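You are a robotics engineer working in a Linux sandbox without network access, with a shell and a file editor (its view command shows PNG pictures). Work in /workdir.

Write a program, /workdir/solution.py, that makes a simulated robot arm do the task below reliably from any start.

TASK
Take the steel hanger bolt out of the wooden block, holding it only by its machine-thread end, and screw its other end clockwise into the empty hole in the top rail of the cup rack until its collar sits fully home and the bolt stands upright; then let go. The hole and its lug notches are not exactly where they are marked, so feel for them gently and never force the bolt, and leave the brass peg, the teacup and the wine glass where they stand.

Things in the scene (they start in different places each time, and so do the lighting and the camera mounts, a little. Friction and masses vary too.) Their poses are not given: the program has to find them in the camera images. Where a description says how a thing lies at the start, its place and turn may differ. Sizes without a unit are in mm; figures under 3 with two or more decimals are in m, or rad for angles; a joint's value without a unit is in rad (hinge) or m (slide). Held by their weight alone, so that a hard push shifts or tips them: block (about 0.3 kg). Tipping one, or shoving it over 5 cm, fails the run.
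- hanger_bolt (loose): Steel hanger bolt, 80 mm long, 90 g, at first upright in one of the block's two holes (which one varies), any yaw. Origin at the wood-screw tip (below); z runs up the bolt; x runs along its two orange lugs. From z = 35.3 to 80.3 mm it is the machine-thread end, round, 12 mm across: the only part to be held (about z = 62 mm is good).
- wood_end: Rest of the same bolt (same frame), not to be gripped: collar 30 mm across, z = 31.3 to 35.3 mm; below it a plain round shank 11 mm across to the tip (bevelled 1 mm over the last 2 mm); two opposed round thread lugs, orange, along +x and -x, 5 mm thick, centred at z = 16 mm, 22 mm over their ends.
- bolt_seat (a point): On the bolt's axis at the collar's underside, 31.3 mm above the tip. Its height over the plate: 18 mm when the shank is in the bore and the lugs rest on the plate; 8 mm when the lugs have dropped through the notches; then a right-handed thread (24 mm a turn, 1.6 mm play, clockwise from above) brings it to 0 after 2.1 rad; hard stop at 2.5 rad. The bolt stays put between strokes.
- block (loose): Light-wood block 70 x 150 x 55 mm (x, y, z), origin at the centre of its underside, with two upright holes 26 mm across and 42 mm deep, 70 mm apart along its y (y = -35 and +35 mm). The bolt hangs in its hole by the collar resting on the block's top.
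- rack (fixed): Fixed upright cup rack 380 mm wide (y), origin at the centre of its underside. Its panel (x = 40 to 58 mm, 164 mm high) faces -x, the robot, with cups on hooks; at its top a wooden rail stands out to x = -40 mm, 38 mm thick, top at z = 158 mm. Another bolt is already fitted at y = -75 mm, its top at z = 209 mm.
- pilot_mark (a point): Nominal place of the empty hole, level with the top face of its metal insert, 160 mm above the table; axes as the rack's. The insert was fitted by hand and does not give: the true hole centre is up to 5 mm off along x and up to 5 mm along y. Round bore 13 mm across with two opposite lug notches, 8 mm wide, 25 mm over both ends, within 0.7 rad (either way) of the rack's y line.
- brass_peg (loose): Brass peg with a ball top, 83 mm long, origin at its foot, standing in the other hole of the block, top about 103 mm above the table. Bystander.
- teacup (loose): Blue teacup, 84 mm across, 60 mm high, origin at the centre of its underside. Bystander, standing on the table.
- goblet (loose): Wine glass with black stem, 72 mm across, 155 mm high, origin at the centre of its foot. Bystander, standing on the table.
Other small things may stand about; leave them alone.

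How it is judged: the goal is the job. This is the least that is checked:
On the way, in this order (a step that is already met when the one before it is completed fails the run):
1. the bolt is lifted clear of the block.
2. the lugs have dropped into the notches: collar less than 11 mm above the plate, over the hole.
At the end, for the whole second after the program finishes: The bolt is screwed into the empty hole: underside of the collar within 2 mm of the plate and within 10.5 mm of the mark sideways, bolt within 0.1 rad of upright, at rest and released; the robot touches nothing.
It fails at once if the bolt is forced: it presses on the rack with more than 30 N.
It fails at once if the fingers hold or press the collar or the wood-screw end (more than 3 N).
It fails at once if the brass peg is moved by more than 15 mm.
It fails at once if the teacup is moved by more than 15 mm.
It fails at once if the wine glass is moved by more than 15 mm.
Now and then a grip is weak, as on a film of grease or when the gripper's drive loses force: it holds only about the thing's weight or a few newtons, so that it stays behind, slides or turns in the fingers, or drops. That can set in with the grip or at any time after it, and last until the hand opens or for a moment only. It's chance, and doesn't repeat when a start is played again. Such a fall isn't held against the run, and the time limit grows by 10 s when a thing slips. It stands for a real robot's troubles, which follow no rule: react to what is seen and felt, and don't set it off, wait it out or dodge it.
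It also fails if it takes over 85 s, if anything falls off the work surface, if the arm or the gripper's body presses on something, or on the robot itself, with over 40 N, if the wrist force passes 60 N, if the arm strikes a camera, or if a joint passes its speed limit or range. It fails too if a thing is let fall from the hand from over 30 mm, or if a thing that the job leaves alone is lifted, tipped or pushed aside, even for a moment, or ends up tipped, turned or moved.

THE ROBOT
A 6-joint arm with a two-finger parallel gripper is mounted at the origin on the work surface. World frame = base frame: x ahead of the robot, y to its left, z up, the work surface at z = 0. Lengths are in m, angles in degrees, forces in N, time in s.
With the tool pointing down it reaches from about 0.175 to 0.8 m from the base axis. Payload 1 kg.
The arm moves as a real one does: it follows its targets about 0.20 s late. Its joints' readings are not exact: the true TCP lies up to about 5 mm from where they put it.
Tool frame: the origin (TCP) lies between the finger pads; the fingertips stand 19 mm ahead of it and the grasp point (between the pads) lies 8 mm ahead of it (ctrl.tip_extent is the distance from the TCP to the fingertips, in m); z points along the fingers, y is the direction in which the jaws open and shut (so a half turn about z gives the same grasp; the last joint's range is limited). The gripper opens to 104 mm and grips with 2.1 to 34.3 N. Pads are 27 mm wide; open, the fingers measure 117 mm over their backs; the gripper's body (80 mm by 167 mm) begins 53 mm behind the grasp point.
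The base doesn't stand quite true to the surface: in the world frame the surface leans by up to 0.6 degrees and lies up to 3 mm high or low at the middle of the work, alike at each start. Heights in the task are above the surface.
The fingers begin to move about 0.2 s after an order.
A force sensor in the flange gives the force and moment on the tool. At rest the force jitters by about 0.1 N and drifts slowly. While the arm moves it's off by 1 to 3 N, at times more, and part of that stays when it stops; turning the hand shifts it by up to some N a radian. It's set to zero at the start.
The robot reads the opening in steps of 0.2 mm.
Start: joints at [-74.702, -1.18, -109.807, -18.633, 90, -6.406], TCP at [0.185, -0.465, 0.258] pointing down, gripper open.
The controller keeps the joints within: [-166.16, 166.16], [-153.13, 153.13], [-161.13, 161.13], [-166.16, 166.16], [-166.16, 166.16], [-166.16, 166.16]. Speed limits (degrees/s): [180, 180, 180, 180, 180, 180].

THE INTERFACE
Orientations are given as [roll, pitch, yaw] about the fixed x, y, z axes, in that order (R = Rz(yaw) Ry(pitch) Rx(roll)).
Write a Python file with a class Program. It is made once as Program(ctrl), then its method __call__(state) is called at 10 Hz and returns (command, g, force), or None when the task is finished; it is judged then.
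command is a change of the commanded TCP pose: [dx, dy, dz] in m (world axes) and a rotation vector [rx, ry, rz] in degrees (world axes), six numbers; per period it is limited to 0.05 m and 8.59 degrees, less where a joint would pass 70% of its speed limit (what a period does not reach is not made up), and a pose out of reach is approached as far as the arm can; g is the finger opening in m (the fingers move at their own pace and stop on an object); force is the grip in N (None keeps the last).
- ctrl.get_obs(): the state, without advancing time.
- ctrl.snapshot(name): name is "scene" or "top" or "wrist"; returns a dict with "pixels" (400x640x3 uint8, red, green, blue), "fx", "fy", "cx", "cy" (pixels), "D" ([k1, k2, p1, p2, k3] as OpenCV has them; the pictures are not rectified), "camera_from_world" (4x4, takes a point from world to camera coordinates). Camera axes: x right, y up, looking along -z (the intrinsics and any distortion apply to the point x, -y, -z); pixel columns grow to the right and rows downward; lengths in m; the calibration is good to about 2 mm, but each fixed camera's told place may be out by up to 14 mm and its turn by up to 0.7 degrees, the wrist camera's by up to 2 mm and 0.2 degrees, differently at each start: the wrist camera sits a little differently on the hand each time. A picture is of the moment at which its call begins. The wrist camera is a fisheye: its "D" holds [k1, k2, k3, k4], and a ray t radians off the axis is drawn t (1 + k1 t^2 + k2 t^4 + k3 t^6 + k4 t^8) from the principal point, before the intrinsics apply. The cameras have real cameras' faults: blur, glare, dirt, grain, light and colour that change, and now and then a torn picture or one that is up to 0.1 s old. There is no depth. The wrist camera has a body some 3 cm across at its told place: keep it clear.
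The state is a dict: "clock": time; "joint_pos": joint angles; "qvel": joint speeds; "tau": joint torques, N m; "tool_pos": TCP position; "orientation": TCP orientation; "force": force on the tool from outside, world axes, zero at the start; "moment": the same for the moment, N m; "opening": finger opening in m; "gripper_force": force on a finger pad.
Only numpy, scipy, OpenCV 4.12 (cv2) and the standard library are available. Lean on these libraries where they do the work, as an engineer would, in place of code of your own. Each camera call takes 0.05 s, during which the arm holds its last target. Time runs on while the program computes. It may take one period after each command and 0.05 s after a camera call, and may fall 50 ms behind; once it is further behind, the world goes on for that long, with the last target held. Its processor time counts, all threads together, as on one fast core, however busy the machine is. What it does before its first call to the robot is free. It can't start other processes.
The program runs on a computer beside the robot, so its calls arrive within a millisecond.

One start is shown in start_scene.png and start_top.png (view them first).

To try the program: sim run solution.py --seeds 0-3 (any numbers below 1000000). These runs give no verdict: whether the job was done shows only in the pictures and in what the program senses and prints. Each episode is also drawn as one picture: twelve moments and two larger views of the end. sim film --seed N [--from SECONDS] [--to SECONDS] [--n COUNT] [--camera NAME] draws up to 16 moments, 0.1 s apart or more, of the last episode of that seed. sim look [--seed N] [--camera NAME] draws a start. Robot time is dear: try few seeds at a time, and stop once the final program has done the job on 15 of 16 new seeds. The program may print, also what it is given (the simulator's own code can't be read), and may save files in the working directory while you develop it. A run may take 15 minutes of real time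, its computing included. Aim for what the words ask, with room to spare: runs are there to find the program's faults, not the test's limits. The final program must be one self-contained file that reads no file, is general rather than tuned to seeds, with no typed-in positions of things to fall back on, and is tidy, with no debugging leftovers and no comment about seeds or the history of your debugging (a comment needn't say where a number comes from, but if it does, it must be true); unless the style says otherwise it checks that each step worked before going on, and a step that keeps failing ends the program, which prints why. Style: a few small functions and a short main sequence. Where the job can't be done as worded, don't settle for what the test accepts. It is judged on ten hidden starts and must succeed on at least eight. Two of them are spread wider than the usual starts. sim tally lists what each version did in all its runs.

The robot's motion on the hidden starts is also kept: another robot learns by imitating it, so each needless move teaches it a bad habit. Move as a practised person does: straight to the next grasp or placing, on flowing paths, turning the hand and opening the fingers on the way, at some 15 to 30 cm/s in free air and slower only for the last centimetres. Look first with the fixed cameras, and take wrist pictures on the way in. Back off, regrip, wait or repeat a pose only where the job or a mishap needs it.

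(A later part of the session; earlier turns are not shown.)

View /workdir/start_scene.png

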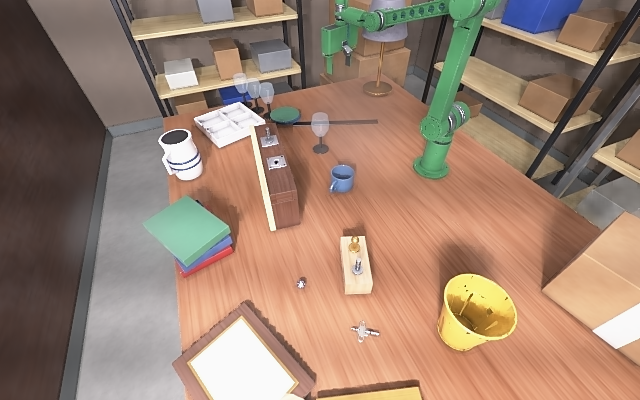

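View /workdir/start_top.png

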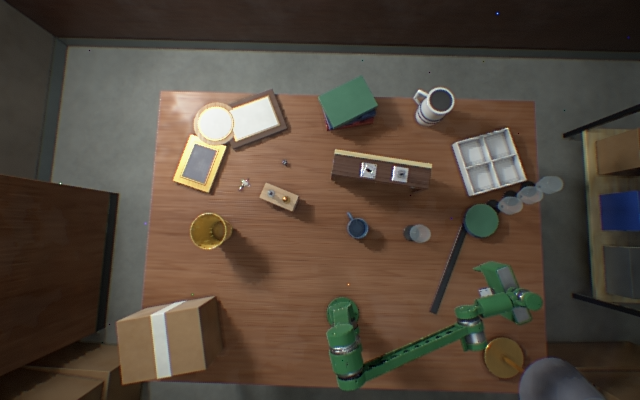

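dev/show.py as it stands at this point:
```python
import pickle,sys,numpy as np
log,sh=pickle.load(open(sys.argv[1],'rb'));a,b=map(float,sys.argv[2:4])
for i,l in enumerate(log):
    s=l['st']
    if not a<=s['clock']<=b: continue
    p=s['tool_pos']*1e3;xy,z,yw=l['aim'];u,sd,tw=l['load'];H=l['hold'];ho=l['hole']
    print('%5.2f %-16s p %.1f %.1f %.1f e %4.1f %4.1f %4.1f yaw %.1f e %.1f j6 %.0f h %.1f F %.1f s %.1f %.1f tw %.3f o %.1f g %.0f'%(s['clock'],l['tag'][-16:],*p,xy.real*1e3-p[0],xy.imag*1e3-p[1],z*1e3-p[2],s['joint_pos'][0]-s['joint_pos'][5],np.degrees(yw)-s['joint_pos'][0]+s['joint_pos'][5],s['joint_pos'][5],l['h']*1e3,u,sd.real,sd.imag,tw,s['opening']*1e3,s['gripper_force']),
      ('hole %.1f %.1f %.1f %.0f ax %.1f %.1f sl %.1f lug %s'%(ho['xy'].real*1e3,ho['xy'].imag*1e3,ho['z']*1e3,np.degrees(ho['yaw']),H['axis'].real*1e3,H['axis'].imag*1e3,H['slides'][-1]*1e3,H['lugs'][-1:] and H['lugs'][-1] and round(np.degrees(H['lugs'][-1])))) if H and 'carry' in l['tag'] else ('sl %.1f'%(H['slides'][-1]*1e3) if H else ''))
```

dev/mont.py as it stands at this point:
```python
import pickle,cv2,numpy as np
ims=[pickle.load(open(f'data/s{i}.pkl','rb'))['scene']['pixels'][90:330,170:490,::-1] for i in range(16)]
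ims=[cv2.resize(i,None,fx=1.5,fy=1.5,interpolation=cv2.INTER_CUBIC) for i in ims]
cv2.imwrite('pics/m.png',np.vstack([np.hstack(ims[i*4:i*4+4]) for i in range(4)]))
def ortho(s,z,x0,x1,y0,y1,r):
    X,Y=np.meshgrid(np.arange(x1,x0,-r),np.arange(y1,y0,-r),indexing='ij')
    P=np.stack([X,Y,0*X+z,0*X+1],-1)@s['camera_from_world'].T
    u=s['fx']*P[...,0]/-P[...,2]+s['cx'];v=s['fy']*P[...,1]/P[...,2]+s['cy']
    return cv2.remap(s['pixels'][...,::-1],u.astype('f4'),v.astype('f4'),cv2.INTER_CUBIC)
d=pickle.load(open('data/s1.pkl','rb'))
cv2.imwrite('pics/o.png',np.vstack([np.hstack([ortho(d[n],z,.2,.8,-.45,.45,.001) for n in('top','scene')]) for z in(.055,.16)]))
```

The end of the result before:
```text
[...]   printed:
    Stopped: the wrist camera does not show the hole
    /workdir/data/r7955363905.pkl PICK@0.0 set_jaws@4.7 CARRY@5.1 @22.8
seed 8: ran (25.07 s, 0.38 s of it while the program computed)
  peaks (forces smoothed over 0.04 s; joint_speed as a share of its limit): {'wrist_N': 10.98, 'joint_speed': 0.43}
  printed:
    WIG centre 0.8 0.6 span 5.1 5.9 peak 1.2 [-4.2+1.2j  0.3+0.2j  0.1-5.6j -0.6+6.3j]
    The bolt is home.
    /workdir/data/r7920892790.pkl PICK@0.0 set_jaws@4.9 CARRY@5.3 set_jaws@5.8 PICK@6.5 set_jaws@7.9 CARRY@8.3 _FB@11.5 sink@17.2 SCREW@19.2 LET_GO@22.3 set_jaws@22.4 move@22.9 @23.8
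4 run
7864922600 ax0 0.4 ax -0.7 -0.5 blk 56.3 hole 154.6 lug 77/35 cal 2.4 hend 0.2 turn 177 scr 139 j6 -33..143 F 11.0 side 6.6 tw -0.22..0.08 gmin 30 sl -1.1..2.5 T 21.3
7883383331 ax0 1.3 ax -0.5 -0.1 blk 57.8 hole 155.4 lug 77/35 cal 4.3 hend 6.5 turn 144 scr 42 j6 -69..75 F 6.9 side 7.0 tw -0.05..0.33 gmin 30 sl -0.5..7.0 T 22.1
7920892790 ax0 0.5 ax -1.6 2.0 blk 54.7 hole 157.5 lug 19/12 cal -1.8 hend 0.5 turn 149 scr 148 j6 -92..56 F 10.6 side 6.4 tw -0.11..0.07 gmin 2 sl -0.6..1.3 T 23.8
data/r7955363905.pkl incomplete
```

```bash
cd /workdir; python3 dev/show.py data/r7955363905.pkl 4.5 11 | cut -c1-200; echo;  python3 dev/show.py data/r7883383331.pkl 13.8 23| cut -c1-200; echo;  python3 dev/show.py data/r7920892790.pkl 4.8 9.5| cut -c1-200
```

```bash
cd /workdir; cat > dev/crop.py <<'E'
import pickle,sys,numpy as np,cv2
rows=[]
for a in sys.argv[1:]:
    f,t0,t1,*z=a.split(':');log,sh=pickle.load(open(f,'rb'))
    W=[(log[min(i,len(log)-1)]['st']['clock'],w) for i,n,w in sh if n=='wrist'];W=[x for x in W if float(t0)<=x[0]<=float(t1)]
    W=[W[j] for j in np.linspace(0,len(W)-1,12).astype(int)];ims=[]
    for t,w in W:
        r=int(z[0]) if z else 50
        im=cv2.resize(w['pixels'][max(0,275-2*r):275,297-r:297+r,::-1],(320,320),interpolation=cv2.INTER_CUBIC);cv2.putText(im,'%.2f'%t,(4,16),0,.6,(0,0,255),2);ims.append(im)
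    rows+=[np.hstack(ims[:6]),np.hstack(ims[6:])]
cv2.imwrite('pics/m.png',np.vstack(rows))
E
python3 dev/crop.py data/r7955363905.pkl:7:12 data/r7883383331.pkl:13:23
```

View /workdir/pics/m.png

```text
 4.57 pick             p 489.1 245.7 99.2 e  0.9 -1.6 -2.0 yaw -5.9 e -0.1 j6 27 h nan F 1.5 s 0.0 0.1 tw 0.008 o 42.0 g 0 
 4.67 pick.set_jaws    p 489.5 245.4 97.9 e  0.5 -1.2 -0.7 yaw -5.9 e -0.1 j6 27 h nan F 0.6 s 0.0 0.0 tw 0.012 o 42.0 g 0 
 4.82 pick.set_jaws    p 489.8 244.9 97.2 e  0.2 -0.8  0.0 yaw -6.0 e -0.0 j6 27 h nan F 1.7 s 0.1 -0.0 tw -0.002 o 35.9 g 0 
 4.92 pick.set_jaws    p 490.1 244.2 97.0 e -0.1 -0.1  0.2 yaw -6.0 e -0.0 j6 27 h nan F 0.9 s 0.1 0.0 tw -0.003 o 11.4 g 22 
 5.02 pick.set_jaws    p 490.1 244.1 96.9 e -0.1  0.0  0.3 yaw -6.0 e -0.0 j6 27 h nan F 1.6 s -0.1 -0.2 tw -0.010 o 11.2 g 30 
 5.12 carry            p 490.2 244.1 96.9 e -0.1  0.0  7.5 yaw -6.0 e -0.0 j6 27 h -103.8 F 1.7 s -0.0 -0.2 tw -0.003 o 11.2 g 30 hole 588.8 110.7 160.0 44 ax 0.4 0.1 sl 0.0 lug []
 5.22 carry            p 490.1 244.2 96.9 e -0.1 -0.0 17.5 yaw -6.0 e -0.0 j6 27 h -103.8 F 1.6 s 0.1 -0.2 tw -0.002 o 11.2 g 30 hole 588.8 110.7 160.0 44 ax 0.4 0.1 sl 0.0 lug []
 5.32 carry            p 488.5 243.9 97.5 e  1.5  0.2 26.9 yaw -6.0 e -0.0 j6 27 h -103.2 F -1.2 s -0.0 -0.1 tw -0.019 o 11.2 g 30 hole 588.8 110.7 160.0 44 ax 0.4 0.1 sl 0.0 lug []
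 5.42 carry            p 488.3 243.8 103.8 e  1.8  0.4 37.8 yaw -6.0 e 0.0 j6 27 h -96.9 F -1.3 s 0.0 -0.1 tw -0.000 o 11.2 g 30 hole 588.8 110.7 160.0 44 ax 0.4 0.1 sl 0.0 lug []
 5.52 carry            p 488.9 244.5 114.0 e  1.2 -0.4 49.7 yaw -6.0 e -0.0 j6 27 h -86.7 F -0.1 s 0.1 -0.1 tw -0.007 o 11.2 g 30 hole 588.8 110.7 160.0 44 ax 0.4 0.1 sl 0.0 lug []
 5.62 carry            p 489.2 244.5 127.1 e  0.8 -0.4 58.6 yaw -6.0 e -0.0 j6 27 h -73.6 F -1.2 s 0.1 -0.0 tw -0.010 o 11.2 g 30 hole 588.8 110.7 160.0 44 ax 0.4 0.1 sl 0.0 lug []
 5.72 carry            p 489.5 244.7 144.3 e  0.5 -0.5 74.3 yaw -6.0 e -0.0 j6 27 h -56.4 F -2.2 s -0.1 -0.1 tw -0.025 o 11.2 g 30 hole 588.8 110.7 160.0 44 ax -0.4 1.0 sl -2.0 lug -10
 5.87 carry            p 490.0 245.0 172.5 e  9.7 -13.8 75.8 yaw -6.0 e 6.2 j6 27 h -28.2 F -0.4 s 0.1 -0.1 tw -0.015 o 11.2 g 30 hole 588.8 110.7 160.0 44 ax -0.3 1.0 sl 0.3 lug None
 6.02 carry            p 490.5 244.7 202.6 e 28.5 -39.6 65.3 yaw -5.6 e 13.8 j6 26 h 1.9 F -0.0 s -0.2 0.1 tw -0.002 o 11.2 g 30 hole 588.8 110.7 160.0 44 ax -0.3 1.0 sl 0.1 lug None
 6.17 carry            p 497.0 236.6 232.6 e 46.2 -63.9 44.3 yaw -1.7 e 17.9 j6 21 h 32.0 F -0.4 s -0.2 0.2 tw -0.019 o 11.2 g 30 hole 588.8 110.7 160.0 44 ax -0.3 1.0 sl 0.1 lug None
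 6.32 carry            p 512.1 216.4 256.0 e 51.8 -71.4 21.0 yaw 5.0 e 19.1 j6 12 h 55.3 F 0.4 s 0.1 0.0 tw -0.007 o 11.2 g 30 hole 588.8 110.7 160.0 44 ax -0.3 1.0 sl 0.8 lug None
 6.47 carry            p 533.4 187.1 271.6 e 46.9 -61.4  4.3 yaw 12.6 e 19.6 j6 1 h 71.2 F 0.2 s -0.1 -0.2 tw 0.013 o 11.2 g 30 hole 592.8 110.0 159.7 43 ax -0.3 1.0 sl 1.6 lug None
 6.62 carry            p 553.8 159.5 276.2 e 36.3 -45.6 -12.1 yaw 20.4 e 19.8 j6 -10 h 76.0 F 1.5 s -0.1 -0.0 tw 0.007 o 11.2 g 30 hole 592.7 109.9 159.5 43 ax -0.3 1.0 sl 0.2 lug -9
 6.77 carry            p 572.1 134.1 276.3 e 20.4 -23.3 -20.9 yaw 28.2 e 20.0 j6 -20 h 76.2 F 0.3 s 0.1 -0.6 tw 0.024 o 11.2 g 30 hole 592.7 109.8 159.4 43 ax -0.3 1.0 sl 0.6 lug -9
 6.92 carry            p 584.0 118.8 268.6 e  8.4 -8.1 -15.3 yaw 36.3 e 19.9 j6 -30 h 68.7 F -0.5 s -0.1 -0.1 tw 0.022 o 11.2 g 30 hole 592.5 109.7 159.3 43 ax -0.3 1.0 sl 1.0 lug -9
 7.07 carry            p 590.3 111.5 261.0 e  1.9 -1.0 -7.7 yaw 44.2 e 20.0 j6 -39 h 61.2 F -0.4 s -0.1 -0.1 tw 0.018 o 11.2 g 30 hole 592.3 109.5 159.1 43 ax -0.3 1.0 sl -1.0 lug -9
 7.22 carry            p 592.3 109.8 257.3 e -0.6  0.6 -5.7 yaw 52.3 e 19.9 j6 -47 h 59.3 F -0.1 s -0.2 0.1 tw 0.011 o 11.2 g 30 hole 591.8 109.4 157.3 43 ax -0.3 1.0 sl 2.2 lug -9
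 7.37 carry            p 592.5 110.2 255.9 e -1.0  0.1 -4.6 yaw 60.4 e 19.8 j6 -55 h 58.0 F -0.1 s -0.3 -0.0 tw 0.015 o 11.2 g 30 hole 591.6 109.2 157.2 43 ax -0.3 1.0 sl 2.2 lug -9
 7.52 carry            p 592.0 111.2 254.5 e -0.7 -1.1 -3.5 yaw 68.5 e 19.7 j6 -63 h 56.9 F -0.5 s -0.3 -0.3 tw 0.038 o 11.2 g 30 hole 591.4 109.1 156.9 43 ax -0.3 1.0 sl -0.9 lug -9
 7.67 carry            p 591.7 111.3 253.7 e -0.6 -1.4 -2.8 yaw 76.5 e 19.6 j6 -71 h 56.2 F -0.3 s -0.3 0.1 tw 0.022 o 11.2 g 30 hole 591.2 108.9 156.8 43 ax -0.3 1.0 sl -0.9 lug -9
 7.82 carry            p 591.5 111.2 253.1 e -0.6 -1.4 -2.2 yaw 84.5 e 19.7 j6 -79 h 55.6 F -0.9 s -0.2 -0.1 tw 0.000 o 11.2 g 30 hole 591.0 108.8 156.8 43 ax -0.3 1.0 sl 1.1 lug -9
 7.97 carry            p 591.3 111.1 252.7 e -0.4 -1.5 -1.7 yaw 92.6 e 19.6 j6 -87 h 55.1 F 0.6 s -0.3 -0.2 tw 0.014 o 11.2 g 30 hole 591.0 108.5 156.8 43 ax -0.3 1.0 sl 1.2 lug -9
 8.12 carry            p 591.1 111.0 252.3 e -0.3 -1.4 -1.4 yaw 100.6 e 19.6 j6 -95 h 54.7 F -0.5 s -0.4 -0.3 tw 0.042 o 11.2 g 30 hole 591.0 108.5 156.9 43 ax -0.3 1.0 sl 1.3 lug -9
 8.27 carry            p 591.1 110.8 252.1 e -0.3 -1.5 -1.1 yaw 108.5 e 19.7 j6 -103 h 54.6 F -0.5 s -0.2 -0.3 tw 0.027 o 11.2 g 30 hole 590.9 108.2 156.9 43 ax -0.3 1.0 sl 1.3 lug -9
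 8.42 carry            p 591.0 110.6 252.0 e -0.3 -1.7 -1.0 yaw 116.6 e 19.6 j6 -111 h 54.4 F -0.5 s -0.3 -0.3 tw 0.008 o 11.2 g 30 hole 590.8 108.0 156.9 43 ax -0.3 1.0 sl 1.1 lug -9
 8.57 carry            p 591.0 110.5 251.9 e -0.3 -1.5 -1.5 yaw 124.5 e 19.7 j6 -119 h 54.8 F -0.3 s -0.3 -0.4 tw 0.021 o 11.2 g 30 hole 590.8 107.9 156.4 43 ax -0.3 1.0 sl 1.2 lug -9
 8.72 carry            p 590.9 110.2 251.7 e -0.3 -1.6 -0.3 yaw 132.6 e 19.6 j6 -127 h 53.8 F -1.2 s -0.1 -0.3 tw 0.000 o 11.2 g 30 hole 590.7 107.5 157.2 43 ax -0.3 1.0 sl 9.1 lug -9
 8.87 carry            p 590.9 110.1 251.5 e -0.3 -1.5 -0.9 yaw 140.5 e 19.6 j6 -135 h 54.2 F -0.7 s -0.1 -0.3 tw 0.001 o 11.2 g 30 hole 590.7 107.5 156.5 43 ax -0.3 1.0 sl 1.2 lug -9
 9.02 carry            p 590.9 109.8 251.5 e -0.3 -1.7 -0.5 yaw 148.5 e 19.7 j6 -143 h 54.1 F 0.1 s -0.2 -0.4 tw -0.020 o 11.2 g 30 hole 590.7 107.1 156.7 43 ax -0.3 1.0 sl 1.4 lug -9
 9.17 carry            p 590.9 109.7 251.3 e  0.0 -1.7 -0.6 yaw 156.6 e 15.8 j6 -151 h 54.1 F -1.1 s -0.3 -0.4 tw 0.011 o 11.2 g 30 hole 591.0 107.0 156.5 43 ax -0.3 1.0 sl -0.1 lug -9
 9.32 carry            p 590.9 109.5 251.2 e  0.3 -1.7 -6.5 yaw 164.4 e 8.1 j6 -159 h 54.2 F -0.9 s -0.2 -0.4 tw -0.007 o 11.2 g 30 hole 591.3 106.8 156.4 43 ax -0.3 1.0 sl -0.2 lug -9
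 9.47 carry            p 590.6 110.8 251.3 e  0.7 -3.1 -12.6 yaw 169.4 e 2.8 j6 -164 h 54.2 F -0.5 s -0.3 -0.5 tw -0.010 o 11.2 g 30 hole 591.5 106.7 156.4 43 ax -0.3 1.0 sl -0.2 lug -9
 9.62 carry            p 590.8 114.0 248.4 e  0.6 -6.3 -15.4 yaw 171.3 e 0.9 j6 -166 h 51.7 F 0.4 s -0.1 -0.5 tw -0.022 o 11.2 g 30 hole 591.5 106.6 156.1 43 ax -0.3 1.0 sl -0.7 lug -9
 9.77 carry            p 590.6 114.6 241.6 e  0.8 -7.0 -8.0 yaw 171.6 e 0.6 j6 -166 h 44.3 F -0.2 s -0.2 -0.5 tw -0.013 o 11.2 g 30 hole 591.5 106.5 156.7 43 ax -0.3 1.0 sl 2.0 lug -9
 9.92 carry            p 590.5 114.7 235.6 e  0.9 -7.2 -2.5 yaw 171.6 e 0.6 j6 -166 h 38.8 F -0.1 s -0.1 -0.5 tw -0.017 o 11.2 g 30 hole 591.5 106.5 156.1 43 ax -0.3 1.0 sl 11.3 lug -9
10.07 carry            p 590.6 114.7 233.7 e  1.0 -7.4  5.3 yaw 171.6 e 0.5 j6 -166 h 26.7 F 0.2 s -0.1 -0.4 tw -0.007 o 11.2 g 30 hole 591.7 106.3 155.8 43 ax -0.3 1.0 sl 10.5 lug -9
10.22 carry            p 590.6 114.7 233.2 e  1.1 -7.5 10.6 yaw 171.6 e 0.6 j6 -166 h 25.7 F -0.9 s -0.2 -0.3 tw -0.015 o 11.2 g 30 hole 591.8 106.2 155.5 43 ax -0.3 1.0 sl 12.7 lug -9
10.37 carry            p 589.8 114.6 233.4 e  1.9 -7.4  9.6 yaw 171.6 e 0.6 j6 -166 h 26.7 F -0.8 s -0.2 -0.4 tw -0.010 o 11.2 g 30 hole 591.8 106.2 155.5 43 ax -0.3 1.0 sl 1.5 lug -9
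10.52 carry            p 590.6 114.7 239.4 e  0.9 -7.1  6.8 yaw 171.6 e 0.6 j6 -166 h 29.5 F -0.5 s -0.1 -0.3 tw -0.015 o 11.2 g 30 hole 591.6 106.5 156.5 43 ax -0.3 1.0 sl 15.2 lug -9
10.67 carry            p 590.6 114.7 241.6 e  0.8 -7.0 -1.5 yaw 171.6 e 0.6 j6 -166 h 44.3 F -0.5 s -0.1 -0.4 tw -0.023 o 11.2 g 30 hole 591.6 106.6 156.7 43 ax -0.3 1.0 sl 4.3 lug -9
10.82 carry            p 590.8 114.7 244.0 e  0.5 -7.0 -9.9 yaw 171.6 e 0.6 j6 -166 h 46.6 F -0.1 s -0.1 -0.3 tw -0.009 o 11.2 g 30 hole 591.5 106.6 156.8 43 ax -0.3 1.0 sl 2.2 lug -9
10.97 carry            p 591.5 114.8 244.2 e -0.1 -7.2 -10.6 yaw 171.6 e 0.6 j6 -166 h 46.9 F -0.5 s -0.1 -0.3 tw -0.018 o 11.2 g 30 hole 591.6 106.5 156.7 43 ax -0.3 1.0 sl 0.9 lug -9

13.85 _fb              p 636.1 -64.9 221.8 e -2.2  1.3  0.8 yaw 58.4 e 0.0 j6 -69 h 19.5 F -0.4 s -1.0 0.9 tw -0.009 o 11.2 g 30 sl 5.6
13.95 _fb              p 635.4 -64.9 222.6 e -1.5  1.2 -0.0 yaw 58.4 e 0.1 j6 -69 h 20.4 F -0.7 s -0.4 0.4 tw -0.003 o 11.2 g 30 sl 5.6
14.05 b.find_bore.sink p 634.9 -64.7 222.9 e -1.0  1.0 -3.3 yaw 58.4 e 0.1 j6 -69 h 20.7 F 0.0 s 0.0 0.0 tw 0.000 o 11.2 g 30 sl 5.6
14.15 b.find_bore.sink p 634.5 -64.4 222.7 e -0.6  0.7 -3.5 yaw 58.4 e 0.1 j6 -69 h 20.5 F 0.6 s -0.1 -0.1 tw -0.009 o 11.2 g 30 sl 5.6
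14.25 b.find_bore.sink p 634.1 -64.0 221.7 e -0.2  0.4 -3.5 yaw 58.4 e 0.0 j6 -69 h 19.5 F 0.0 s -0.1 -0.0 tw -0.008 o 11.2 g 30 sl 1.8
14.40 b.find_bore.sink p 633.9 -63.6 220.8 e  0.0 -0.1 -3.5 yaw 58.5 e 0.0 j6 -69 h 24.2 F 0.5 s -0.0 -0.1 tw 0.023 o 11.2 g 30 sl 1.3
14.55 b.find_bore.sink p 633.9 -63.4 219.5 e  0.1 -0.3 -3.5 yaw 58.5 e -0.0 j6 -69 h 22.9 F 0.7 s -0.1 -0.1 tw -0.025 o 11.2 g 30 sl 0.3
14.70 b.find_bore.sink p 633.8 -63.3 217.8 e  0.1 -0.4 -3.5 yaw 58.5 e -0.0 j6 -69 h 21.2 F 1.2 s -0.1 -0.3 tw -0.009 o 11.2 g 30 sl 8.2
14.85 b.find_bore.sink p 633.8 -63.3 216.3 e  0.1 -0.4 -3.5 yaw 58.5 e -0.0 j6 -69 h 12.7 F 1.3 s -0.0 -0.2 tw -0.012 o 11.2 g 30 sl 7.0
15.00 b.find_bore.sink p 634.2 -63.2 215.4 e -0.3 -0.4 -3.5 yaw 58.5 e -0.0 j6 -69 h 11.8 F 2.0 s 0.2 -0.0 tw 0.002 o 11.2 g 30 sl 7.0
15.15 b.find_bore.sink p 634.5 -63.2 214.6 e -0.6 -0.5 -3.5 yaw 58.5 e -0.0 j6 -69 h 11.0 F 4.0 s -0.1 0.1 tw -0.016 o 11.2 g 30 sl 0.5
15.30 b.find_bore.sink p 634.8 -63.2 214.4 e -0.9 -0.5 -3.5 yaw 58.5 e -0.0 j6 -69 h 10.8 F 6.6 s -0.9 0.4 tw -0.043 o 11.2 g 30 sl 0.5
15.40 regrip           p 635.0 -63.1 214.2 e  0.0  0.0  0.0 yaw 58.5 e 0.0 j6 -69 h 10.6 F 8.0 s -1.4 0.5 tw -0.024 o 11.2 g 30 sl 0.5
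15.50 regrip.set_jaws  p 635.1 -63.1 214.1 e -0.1 -0.0  0.1 yaw 58.5 e 0.0 j6 -69 h 10.5 F 8.3 s -1.5 0.5 tw -0.020 o 11.2 g 30 sl 0.5
15.60 regrip.set_jaws  p 635.0 -63.0 214.1 e  0.0 -0.1  0.1 yaw 58.5 e 0.0 j6 -69 h 10.5 F 6.9 s -0.7 -0.0 tw -0.034 o 11.2 g 30 sl 0.5
15.70 regrip.set_jaws  p 634.9 -62.9 214.2 e  0.1 -0.2  0.0 yaw 58.5 e 0.0 j6 -69 h 10.6 F 6.4 s -0.1 -0.1 tw -0.031 o 11.2 g 30 sl 0.5
15.80 regrip.set_jaws  p 634.0 -62.7 211.8 e  1.0 -0.4  2.4 yaw 58.6 e -0.1 j6 -69 h 8.2 F 1.0 s 0.1 -0.1 tw 0.012 o 29.0 g 0 sl 0.5
15.90 regrip.set_jaws  p 633.9 -62.7 211.5 e  1.1 -0.4  2.6 yaw 58.5 e -0.0 j6 -69 h 8.0 F 0.8 s 0.1 -0.1 tw 0.006 o 40.4 g 0 sl 0.5
16.00 regrip.set_jaws  p 633.9 -62.6 211.5 e  1.1 -0.5  2.7 yaw 58.5 e -0.0 j6 -69 h 7.9 F 0.8 s 0.0 -0.1 tw 0.016 o 41.8 g 0 sl 0.5
16.10 regrip.move      p 634.2 -62.6 211.9 e  0.8 -0.5  2.9 yaw 58.5 e 2.9 j6 -69 h 8.3 F 1.3 s -0.0 -0.2 tw -0.002 o 42.0 g 0 sl 0.5
16.30 regrip.move      p 634.6 -62.7 212.7 e  0.3 -0.4  2.2 yaw 58.6 e 2.9 j6 -69 h 9.1 F 1.4 s -0.0 -0.1 tw -0.026 o 42.0 g 0 sl 0.5
16.40 regrip.set_jaws  p 634.7 -62.7 212.9 e  0.2 -0.4  1.9 yaw 59.7 e 1.7 j6 -70 h 9.3 F 0.0 s 0.0 0.0 tw 0.000 o 42.0 g 0 sl 0.5
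16.50 regrip.set_jaws  p 634.8 -62.7 213.1 e  0.2 -0.4  1.8 yaw 60.8 e 0.7 j6 -71 h 9.5 F -0.4 s 0.1 0.0 tw 0.004 o 42.0 g 0 sl 0.5
16.60 regrip.set_jaws  p 634.8 -62.7 213.2 e  0.2 -0.4  1.6 yaw 61.2 e 0.2 j6 -72 h 9.6 F -0.7 s 0.0 0.0 tw -0.005 o 42.0 g 0 sl 0.5
16.70 regrip.set_jaws  p 634.8 -62.7 213.6 e  0.1 -0.4  1.2 yaw 61.4 e 0.1 j6 -72 h 10.0 F -0.5 s 0.1 -0.0 tw 0.005 o 24.2 g 0 sl 0.5
16.80 regrip.set_jaws  p 634.8 -62.7 213.8 e  0.2 -0.4  1.0 yaw 61.4 e 0.0 j6 -72 h 10.2 F -0.6 s 0.1 -0.2 tw -0.021 o 11.0 g 30 sl 0.5
16.90 regrip.sink      p 634.8 -62.7 213.9 e  0.2 -0.4 -2.0 yaw 61.5 e -0.0 j6 -72 h 18.0 F -1.0 s 0.0 -0.1 tw -0.011 o 11.0 g 30 sl 0.0
17.00 regrip.sink      p 634.8 -62.7 213.9 e  0.2 -0.4 -3.5 yaw 61.5 e -0.0 j6 -72 h 18.0 F -1.2 s 0.0 -0.0 tw -0.015 o 11.0 g 30 sl 0.0
17.10 regrip.sink      p 635.3 -62.8 214.4 e -0.3 -0.4 -3.5 yaw 61.5 e -0.0 j6 -72 h 18.5 F -0.5 s 0.0 -0.0 tw -0.006 o 11.0 g 30 sl 0.0
17.20 regrip.sink      p 635.4 -62.8 214.0 e -0.5 -0.3 -3.5 yaw 61.5 e -0.0 j6 -72 h 18.1 F -1.2 s -0.0 0.0 tw -0.016 o 11.0 g 30 sl 0.0
17.30 regrip.sink      p 635.6 -62.8 213.7 e -0.6 -0.3 -3.5 yaw 61.4 e 0.1 j6 -72 h 17.8 F 0.9 s -0.8 0.2 tw -0.039 o 11.0 g 30 sl 0.0
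17.40 find_notches     p 635.8 -62.7 213.6 e -0.9 -0.4 -3.0 yaw 61.4 e -3.4 j6 -72 h 17.7 F 3.0 s -1.4 0.3 tw -0.023 o 11.0 g 30 sl 0.0
17.50 find_notches     p 636.0 -62.7 213.5 e -1.2 -0.4 -3.0 yaw 61.3 e -6.8 j6 -72 h 17.6 F 4.9 s -1.8 0.4 tw -0.012 o 11.0 g 30 sl 0.0
17.60 find_notches     p 636.1 -62.7 213.4 e -1.3 -0.4 -3.0 yaw 60.0 e -9.1 j6 -71 h 17.5 F 4.8 s -1.6 0.5 tw -0.007 o 11.0 g 30 sl 0.0
17.70 find_notches     p 636.1 -62.7 213.4 e -1.4 -0.4 -3.0 yaw 57.4 e -10.0 j6 -68 h 17.5 F 4.7 s -1.4 0.4 tw -0.012 o 11.0 g 30 sl 0.0
17.80 find_notches     p 636.1 -62.7 213.4 e -1.5 -0.4 -3.0 yaw 54.3 e -10.3 j6 -65 h 17.5 F 5.3 s -1.2 0.4 tw 0.012 o 11.0 g 30 sl 0.0
17.90 find_notches     p 636.2 -62.7 213.4 e -1.5 -0.4 -3.0 yaw 51.0 e -10.5 j6 -62 h 17.5 F 6.9 s -1.0 0.1 tw 0.010 o 11.0 g 30 sl 0.0
18.00 find_notches     p 636.2 -62.8 213.4 e -1.5 -0.4 -3.0 yaw 47.5 e -10.5 j6 -58 h 17.5 F 4.8 s -1.1 0.3 tw -0.014 o 11.0 g 30 sl 0.0
18.10 find_notches     p 636.1 -62.8 213.4 e -1.5 -0.3 -3.0 yaw 44.0 e -10.6 j6 -55 h 17.5 F 4.9 s -0.7 0.2 tw 0.028 o 11.0 g 30 sl 0.0
18.20 find_notches     p 636.0 -63.0 213.3 e -1.3 -0.2 -3.0 yaw 40.4 e -10.5 j6 -51 h 17.4 F 5.8 s -0.6 0.1 tw 0.019 o 11.0 g 30 sl 0.0
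18.30 find_notches     p 635.9 -63.2 213.1 e -1.1  0.0 -3.0 yaw 36.8 e -10.3 j6 -47 h 17.2 F 5.0 s -0.6 0.0 tw 0.020 o 11.0 g 30 sl 0.0
18.40 find_notches     p 635.8 -63.4 212.8 e -1.0  0.1 -3.0 yaw 33.3 e -10.3 j6 -44 h 16.9 F 5.1 s -0.3 -0.1 tw 0.043 o 11.0 g 30 sl 0.0
18.50 find_notches     p 635.7 -63.4 212.6 e -1.0  0.2 -3.0 yaw 29.8 e -10.3 j6 -40 h 16.7 F 5.0 s -0.4 -0.2 tw 0.027 o 11.0 g 30 sl 0.0
18.60 find_notches     p 635.8 -63.5 212.4 e -1.0  0.3 -3.0 yaw 26.2 e -10.3 j6 -37 h 16.5 F 3.7 s -0.4 -0.0 tw 0.020 o 11.0 g 30 sl 0.0
18.70 find_notches     p 635.8 -63.6 212.2 e -1.0  0.3 -3.0 yaw 22.7 e -10.3 j6 -33 h 16.3 F 4.3 s -0.1 -0.1 tw 0.060 o 11.0 g 30 sl 0.0
18.80 find_notches     p 635.8 -63.6 212.0 e -1.0  0.3 -3.0 yaw 19.2 e -10.3 j6 -30 h 16.1 F 5.0 s -0.2 -0.2 tw 0.031 o 11.0 g 30 sl 0.0
18.90 find_notches     p 635.8 -63.7 211.7 e -1.0  0.3 -3.0 yaw 15.7 e -10.3 j6 -26 h 15.9 F 3.9 s 0.1 -0.1 tw 0.061 o 11.0 g 30 sl 0.0
19.00 find_notches     p 635.8 -63.7 211.5 e -1.0  0.3 -3.0 yaw 12.2 e -10.3 j6 -23 h 15.6 F 4.0 s -0.0 -0.0 tw 0.065 o 11.0 g 30 sl 0.0
19.10 find_notches     p 635.8 -63.8 211.3 e -1.0  0.4 -3.0 yaw 8.7 e -10.3 j6 -19 h 15.4 F 4.1 s 0.1 0.1 tw 0.080 o 11.0 g 30 sl 0.0
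19.20 find_notches     p 635.8 -63.9 211.0 e -1.0  0.4 -3.0 yaw 5.2 e -10.3 j6 -16 h 15.2 F 4.1 s 0.2 -0.0 tw 0.094 o 11.0 g 30 sl 0.0
19.30 find_notches     p 635.8 -64.0 210.8 e -1.0  0.5 -3.0 yaw 1.7 e -10.3 j6 -12 h 14.9 F 4.2 s 0.2 0.1 tw 0.096 o 11.0 g 30 sl 0.0
19.40 find_notches     p 635.8 -64.1 210.6 e -1.0  0.6 -3.0 yaw -1.8 e -10.3 j6 -9 h 14.7 F 4.2 s 0.1 -0.1 tw 0.095 o 11.0 g 30 sl 0.0
19.50 find_notches     p 635.8 -64.3 210.4 e -1.0  0.7 -3.0 yaw -5.3 e -10.2 j6 -5 h 14.5 F 3.6 s 0.2 0.1 tw 0.109 o 11.0 g 30 sl 0.0
19.60 find_notches     p 635.8 -64.4 210.1 e -1.0  0.9 -3.0 yaw -8.8 e -10.2 j6 -2 h 14.2 F 4.7 s 0.3 0.0 tw 0.122 o 11.0 g 30 sl 0.0
19.70 find_notches     p 635.8 -64.6 209.9 e -1.0  1.0 -3.0 yaw -12.3 e -10.2 j6 2 h 14.0 F 4.7 s 0.2 0.0 tw 0.129 o 11.0 g 30 sl 0.0
19.80 find_notches     p 635.8 -64.8 209.7 e -1.0  1.1 -3.0 yaw -15.8 e -10.2 j6 5 h 13.8 F 3.7 s 0.2 0.1 tw 0.114 o 11.0 g 30 sl 0.0
19.90 find_notches     p 635.8 -64.9 209.5 e -1.0  1.3 -3.0 yaw -19.3 e -10.2 j6 9 h 13.6 F 3.9 s 0.3 0.2 tw 0.142 o 11.0 g 30 sl 0.0
20.00 find_notches     p 635.7 -65.1 209.2 e -1.0  1.4 -3.0 yaw -22.9 e -10.2 j6 12 h 13.3 F 5.2 s 0.2 0.2 tw 0.114 o 11.0 g 30 sl 0.0
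20.10 find_notches     p 635.7 -65.2 209.0 e -1.0  1.5 -3.0 yaw -26.4 e -10.2 j6 16 h 13.1 F 4.2 s 0.3 0.1 tw 0.169 o 11.0 g 30 sl 0.0
20.20 find_notches     p 635.7 -65.3 208.8 e -1.0  1.6 -3.0 yaw -29.9 e -10.2 j6 19 h 12.9 F 4.8 s 0.3 0.2 tw 0.159 o 11.0 g 30 sl 0.0
20.30 find_notches     p 635.7 -65.4 208.5 e -1.0  1.6 -3.0 yaw -33.4 e -10.2 j6 23 h 12.6 F 3.9 s 0.3 0.1 tw 0.160 o 11.0 g 30 sl 0.0
20.40 find_notches     p 635.7 -65.4 208.3 e -1.0  1.6 -3.0 yaw -36.9 e -10.2 j6 26 h 12.4 F 4.2 s 0.4 0.3 tw 0.123 o 11.0 g 30 sl 0.0
20.50 find_notches     p 635.6 -65.5 208.1 e -1.0  1.7 -3.0 yaw -40.4 e -10.2 j6 30 h 12.2 F 4.6 s 0.3 -0.0 tw 0.200 o 11.0 g 30 sl 0.0
20.60 screw            p 635.6 -65.7 207.8 e -1.0  1.9 -3.0 yaw -43.9 e -13.6 j6 33 h 8.0 F 4.3 s 0.4 0.2 tw 0.201 o 11.0 g 30 sl 0.0
20.70 screw            p 635.5 -65.9 207.6 e -1.0  2.0 -3.0 yaw -47.6 e -16.9 j6 37 h 7.8 F 4.1 s 0.3 0.4 tw 0.140 o 11.0 g 30 sl 0.0
20.80 screw            p 635.4 -66.1 207.3 e -0.9  2.2 -3.0 yaw -52.6 e -18.9 j6 42 h 7.5 F 3.6 s 0.2 0.1 tw 0.182 o 11.0 g 30 sl 0.0
20.90 screw            p 635.3 -66.4 207.0 e -0.9  2.4 -3.0 yaw -58.6 e -20.0 j6 48 h 7.1 F 4.3 s -0.1 -0.1 tw 0.187 o 11.0 g 30 sl 0.0
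21.00 screw            p 635.2 -66.8 206.8 e -0.8  2.8 -3.0 yaw -65.1 e -20.4 j6 54 h 7.0 F 5.0 s -0.6 -0.4 tw 0.214 o 11.0 g 30 sl 0.0
21.10 screw            p 635.1 -67.2 206.7 e -0.8  3.2 -3.0 yaw -72.0 e -20.6 j6 61 h 6.8 F 5.9 s -0.9 -0.6 tw 0.235 o 11.0 g 30 sl 0.0
21.20 screw            p 634.9 -67.7 206.5 e -0.8  3.7 -3.0 yaw -78.9 e -20.6 j6 68 h 6.7 F 4.8 s -1.7 -0.8 tw 0.282 o 11.0 g 30 sl 0.0
21.30 screw            p 634.7 -68.3 206.3 e -0.8  4.2 -3.0 yaw -85.9 e -20.6 j6 75 h 6.5 F 5.6 s -2.4 -1.2 tw 0.331 o 11.0 g 30 sl 0.0
21.40 regrip           p 634.4 -68.9 206.1 e  0.0  0.0  0.0 yaw -92.9 e 0.0 j6 82 h 6.3 F 8.8 s -4.4 -1.2 tw 0.367 o 11.0 g 30 sl 0.0
21.50 regrip.set_jaws  p 634.3 -69.3 206.0 e  0.2  0.4  0.1 yaw -99.0 e 6.1 j6 88 h 6.2 F 10.8 s -6.4 -0.7 tw 0.385 o 11.2 g 30 sl 0.0
21.60 regrip.set_jaws  p 634.1 -69.8 206.0 e  0.3  0.9  0.1 yaw -99.7 e 6.8 j6 89 h 6.1 F 9.2 s -4.7 0.6 tw 0.353 o 11.2 g 30 sl 0.0
21.70 regrip.set_jaws  p 634.0 -70.1 206.0 e  0.5  1.3  0.2 yaw -98.8 e 5.9 j6 88 h 6.1 F 7.4 s -3.2 1.1 tw 0.316 o 11.0 g 30 sl 0.0
21.80 regrip.set_jaws  p 633.6 -70.0 204.5 e  0.9  1.1  1.6 yaw -98.4 e 5.5 j6 87 h 4.7 F -0.1 s 0.8 0.2 tw 0.211 o 28.8 g 0 sl 0.0
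21.90 regrip.set_jaws  p 633.6 -68.9 204.3 e  0.9 -0.0  1.8 yaw -98.1 e 5.2 j6 87 h 4.4 F 0.2 s 0.8 0.2 tw 0.201 o 40.4 g 0 sl 0.0
22.00 regrip.set_jaws  p 633.7 -67.0 204.2 e  0.7 -1.9  1.9 yaw -97.8 e 4.9 j6 87 h 4.4 F -0.6 s 0.8 0.3 tw 0.170 o 41.8 g 0 sl 0.0
22.10                  p 633.8 -67.1 204.4 e  0.6 -1.8  1.8 yaw -97.8 e 4.9 j6 87 h 4.5 F -0.0 s 0.6 0.4 tw 0.205 o 42.0 g 0 sl 0.0

 4.88 pick.set_jaws    p 441.3 286.5 96.4 e  0.1 -1.0 -0.7 yaw 3.0 e -0.0 j6 24 h nan F 0.3 s 0.0 -0.0 tw 0.023 o 42.0 g 0 
 5.03 pick.set_jaws    p 441.2 286.4 95.7 e  0.2 -1.0 -0.0 yaw 3.0 e -0.0 j6 24 h nan F 0.9 s 0.0 -0.0 tw 0.012 o 35.9 g 0 
 5.12 pick.set_jaws    p 441.6 285.6 95.5 e -0.1 -0.2  0.2 yaw 3.1 e -0.1 j6 24 h nan F 0.0 s 0.6 -0.3 tw 0.014 o 11.4 g 22 
 5.22 pick.set_jaws    p 441.5 285.8 95.4 e -0.0 -0.3  0.3 yaw 3.0 e -0.0 j6 24 h nan F 1.3 s -0.2 -0.2 tw 0.014 o 11.2 g 30 
 5.33 carry            p 441.5 285.7 95.3 e -0.0 -0.3  7.5 yaw 3.0 e -0.0 j6 24 h -105.3 F 0.8 s -0.2 -0.1 tw 0.026 o 11.4 g 17 hole 534.2 -9.0 160.0 89 ax 0.5 -0.2 sl 0.0 lug []
 5.42 carry            p 441.5 285.7 95.3 e -0.0 -0.3 17.6 yaw 3.0 e -0.0 j6 24 h -105.4 F 1.0 s -0.0 -0.0 tw 0.025 o 11.8 g 2 hole 534.2 -9.0 160.0 89 ax 0.5 -0.2 sl 0.0 lug []
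 5.53 carry            p 440.0 285.5 96.4 e  1.4 -0.1 26.5 yaw 3.0 e -0.0 j6 24 h -104.3 F -0.8 s 0.1 -0.1 tw 0.001 o 11.8 g 2 hole 534.2 -9.0 160.0 89 ax 0.5 -0.2 sl 0.0 lug []
 5.62 carry            p 439.9 285.5 102.9 e  1.6 -0.0 37.2 yaw 3.0 e -0.0 j6 24 h -97.8 F -0.1 s 0.1 -0.1 tw 0.023 o 11.8 g 2 hole 534.2 -9.0 160.0 89 ax 0.5 -0.2 sl 0.0 lug []
 5.72 carry            p 440.8 285.3 112.8 e  0.7  0.1 49.2 yaw 3.0 e -0.0 j6 24 h -87.8 F -0.8 s 0.0 -0.1 tw 0.027 o 11.8 g 2 hole 534.2 -9.0 160.0 89 ax 0.5 -0.2 sl 0.0 lug []
 5.83 ack_off.set_jaws p 440.8 285.9 125.8 e  0.7 -0.4 51.1 yaw 3.0 e -0.0 j6 24 h -74.9 F -0.4 s 0.0 -0.1 tw 0.013 o 4.3 g 0 sl 0.0
 5.92 ack_off.set_jaws p 441.4 285.8 143.0 e  0.1 -0.4 41.5 yaw 3.0 e -0.0 j6 24 h -57.7 F -0.1 s 0.1 -0.1 tw 0.012 o 0.6 g 0 sl 0.0
 6.03 ack_off.set_jaws p 441.7 286.2 160.2 e -0.3 -0.7 24.7 yaw 3.0 e -0.0 j6 24 h -40.5 F -0.5 s 0.1 -0.1 tw 0.012 o 0.4 g 0 sl 0.0
 6.12 ack_off.set_jaws p 441.7 286.3 173.0 e -0.2 -0.9 11.9 yaw 3.0 e -0.0 j6 24 h -27.7 F 0.6 s 0.0 -0.1 tw 0.025 o 18.1 g 0 sl 0.0
 6.22 ack_off.set_jaws p 441.5 286.2 179.7 e  0.0 -0.8  5.2 yaw 3.0 e -0.0 j6 24 h -21.0 F 0.2 s 0.0 -0.1 tw 0.024 o 38.2 g 0 sl 0.0
 6.33 ack_off.set_jaws p 441.2 286.0 182.2 e  0.3 -0.5  2.6 yaw 3.0 e -0.0 j6 24 h -18.4 F 0.3 s 0.0 -0.1 tw 0.014 o 41.6 g 0 sl 0.0
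 6.42 ack_off.set_jaws p 441.1 285.9 183.3 e  0.4 -0.4  1.6 yaw 3.0 e -0.0 j6 24 h -17.4 F 0.1 s 0.0 -0.1 tw -0.006 o 42.0 g 0 sl 0.0
 6.53 pick             p 441.2 285.8 183.7 e -0.7  0.7  8.9 yaw 3.0 e 6.2 j6 24 h -16.9 F 0.0 s 0.0 0.0 tw 0.000 o 42.0 g 0 sl 0.0
 6.67 pick             p 441.1 285.8 184.3 e -0.6  0.8 -0.1 yaw 3.3 e 13.8 j6 23 h -16.4 F 0.0 s 0.0 0.0 tw 0.000 o 42.0 g 0 sl 0.0
 6.83 pick             p 441.3 286.1 188.9 e -0.8  0.5 -29.4 yaw 7.2 e 18.0 j6 20 h -11.8 F 0.0 s 0.0 0.0 tw 0.000 o 42.0 g 0 sl 0.0
 6.97 pick             p 442.4 286.9 188.4 e -2.1 -0.3 -55.9 yaw 13.9 e 19.3 j6 13 h -12.3 F 0.0 s 0.0 0.0 tw 0.000 o 42.0 g 0 sl 0.0
 7.12 pick             p 442.5 287.1 171.3 e -2.5 -0.4 -61.5 yaw 21.5 e 19.7 j6 5 h -29.4 F 0.0 s 0.0 0.0 tw 0.000 o 42.0 g 0 sl 0.0
 7.28 pick             p 442.4 287.2 146.8 e -2.5 -0.4 -49.7 yaw 29.5 e 19.7 j6 -3 h -53.9 F 0.0 s 0.0 0.0 tw 0.000 o 42.0 g 0 sl 0.0
 7.42 pick             p 442.1 287.1 123.2 e -2.2 -0.4 -27.9 yaw 37.4 e 19.8 j6 -10 h -77.4 F 0.6 s 0.0 -0.0 tw -0.004 o 42.0 g 0 sl 0.0
 7.58 pick             p 441.7 287.0 106.9 e -1.8 -0.3 -11.5 yaw 45.4 e 15.4 j6 -19 h -93.8 F 0.9 s -0.0 0.0 tw 0.007 o 42.0 g 0 sl 0.0
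 7.67 pick             p 441.7 287.1 101.6 e -1.8 -0.3 -6.2 yaw 51.1 e 11.8 j6 -24 h -99.1 F 1.0 s -0.1 0.0 tw 0.016 o 42.0 g 0 sl 0.0
 7.78 pick             p 441.7 287.1 99.2 e -1.8 -0.4 -3.9 yaw 56.3 e 6.7 j6 -29 h -101.4 F 0.9 s -0.0 -0.0 tw 0.023 o 42.0 g 0 sl 0.0
 7.88 pick.set_jaws    p 441.8 287.2 98.3 e -1.9 -0.4 -3.0 yaw 59.9 e 3.1 j6 -33 h -102.3 F 0.7 s 0.0 0.0 tw 0.040 o 42.0 g 0 sl 0.0
 8.03 pick.set_jaws    p 441.6 287.2 97.6 e -1.7 -0.4 -2.3 yaw 62.2 e 0.8 j6 -35 h -103.1 F 1.0 s -0.0 0.0 tw 0.037 o 35.9 g 0 sl 0.0
 8.12 pick.set_jaws    p 441.0 287.1 96.6 e -1.1 -0.3 -1.3 yaw 62.7 e 0.3 j6 -36 h -104.0 F 3.4 s -0.9 -0.4 tw 0.041 o 11.4 g 22 sl 0.0
 8.22 pick.set_jaws    p 441.1 287.3 96.6 e -1.2 -0.5 -1.3 yaw 62.9 e 0.1 j6 -36 h -104.0 F 2.9 s -0.4 -0.3 tw 0.068 o 11.2 g 30 sl 0.0
 8.32 carry            p 441.1 287.3 96.6 e -1.2 -0.6  5.9 yaw 63.0 e 0.0 j6 -36 h -105.6 F 3.8 s -0.5 -0.3 tw 0.060 o 11.2 g 30 hole 534.2 -9.0 160.0 89 ax -1.3 1.1 sl 0.0 lug []
 8.43 carry            p 441.1 287.3 96.6 e -1.2 -0.6 15.9 yaw 63.0 e -0.0 j6 -36 h -105.7 F 4.7 s -0.3 -0.2 tw 0.048 o 11.2 g 30 hole 534.2 -9.0 160.0 89 ax -1.3 1.1 sl 0.0 lug []
 8.53 carry            p 439.2 286.5 96.7 e  0.7  0.2 25.8 yaw 62.8 e 0.2 j6 -36 h -105.6 F 0.0 s 0.1 -0.0 tw 0.031 o 11.2 g 30 hole 534.2 -9.0 160.0 89 ax -1.3 1.1 sl 0.0 lug []
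 8.62 carry            p 437.4 286.0 101.1 e  2.4  0.8 38.7 yaw 62.9 e 0.1 j6 -36 h -101.2 F 0.0 s -0.0 -0.1 tw 0.038 o 11.2 g 30 hole 534.2 -9.0 160.0 89 ax -1.3 1.1 sl 0.0 lug []
 8.72 carry            p 437.8 286.6 110.9 e  2.0  0.1 50.8 yaw 63.0 e 0.0 j6 -36 h -91.4 F -0.8 s 0.1 -0.0 tw 0.016 o 11.2 g 30 hole 534.2 -9.0 160.0 89 ax -1.3 1.1 sl 0.0 lug []
 8.82 carry            p 438.2 286.9 124.1 e  1.7 -0.2 59.7 yaw 63.0 e 0.0 j6 -36 h -78.2 F -1.3 s 0.1 -0.0 tw 0.033 o 11.2 g 30 hole 534.2 -9.0 160.0 89 ax -1.3 1.1 sl 0.0 lug []
 8.93 carry            p 438.5 287.1 141.3 e  1.4 -0.3 75.5 yaw 63.0 e 0.0 j6 -36 h -61.0 F -1.8 s 0.1 0.1 tw 0.030 o 11.2 g 30 hole 534.2 -9.0 160.0 89 ax -1.8 1.8 sl -1.4 lug 19
 9.07 carry            p 439.1 287.4 169.4 e  5.8 -16.0 78.0 yaw 63.0 e 6.2 j6 -36 h -32.8 F 0.1 s 0.0 -0.0 tw 0.049 o 11.2 g 30 hole 534.2 -9.0 160.0 89 ax -1.8 1.8 sl 0.0 lug 20
 9.22 carry            p 439.3 287.2 199.5 e 15.7 -46.7 68.5 yaw 63.4 e 13.4 j6 -36 h -2.8 F -1.5 s -0.1 0.5 tw 0.020 o 11.2 g 30 hole 534.2 -9.0 160.0 89 ax -1.8 1.8 sl -0.3 lug 22
 9.38 carry            p 442.6 277.8 230.3 e 25.0 -75.7 48.1 yaw 67.3 e 13.0 j6 -41 h 28.0 F 1.5 s -0.1 0.4 tw 0.043 o 11.2 g 30 hole 534.2 -9.0 160.0 89 ax -1.8 1.8 sl 0.5 lug 20
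```

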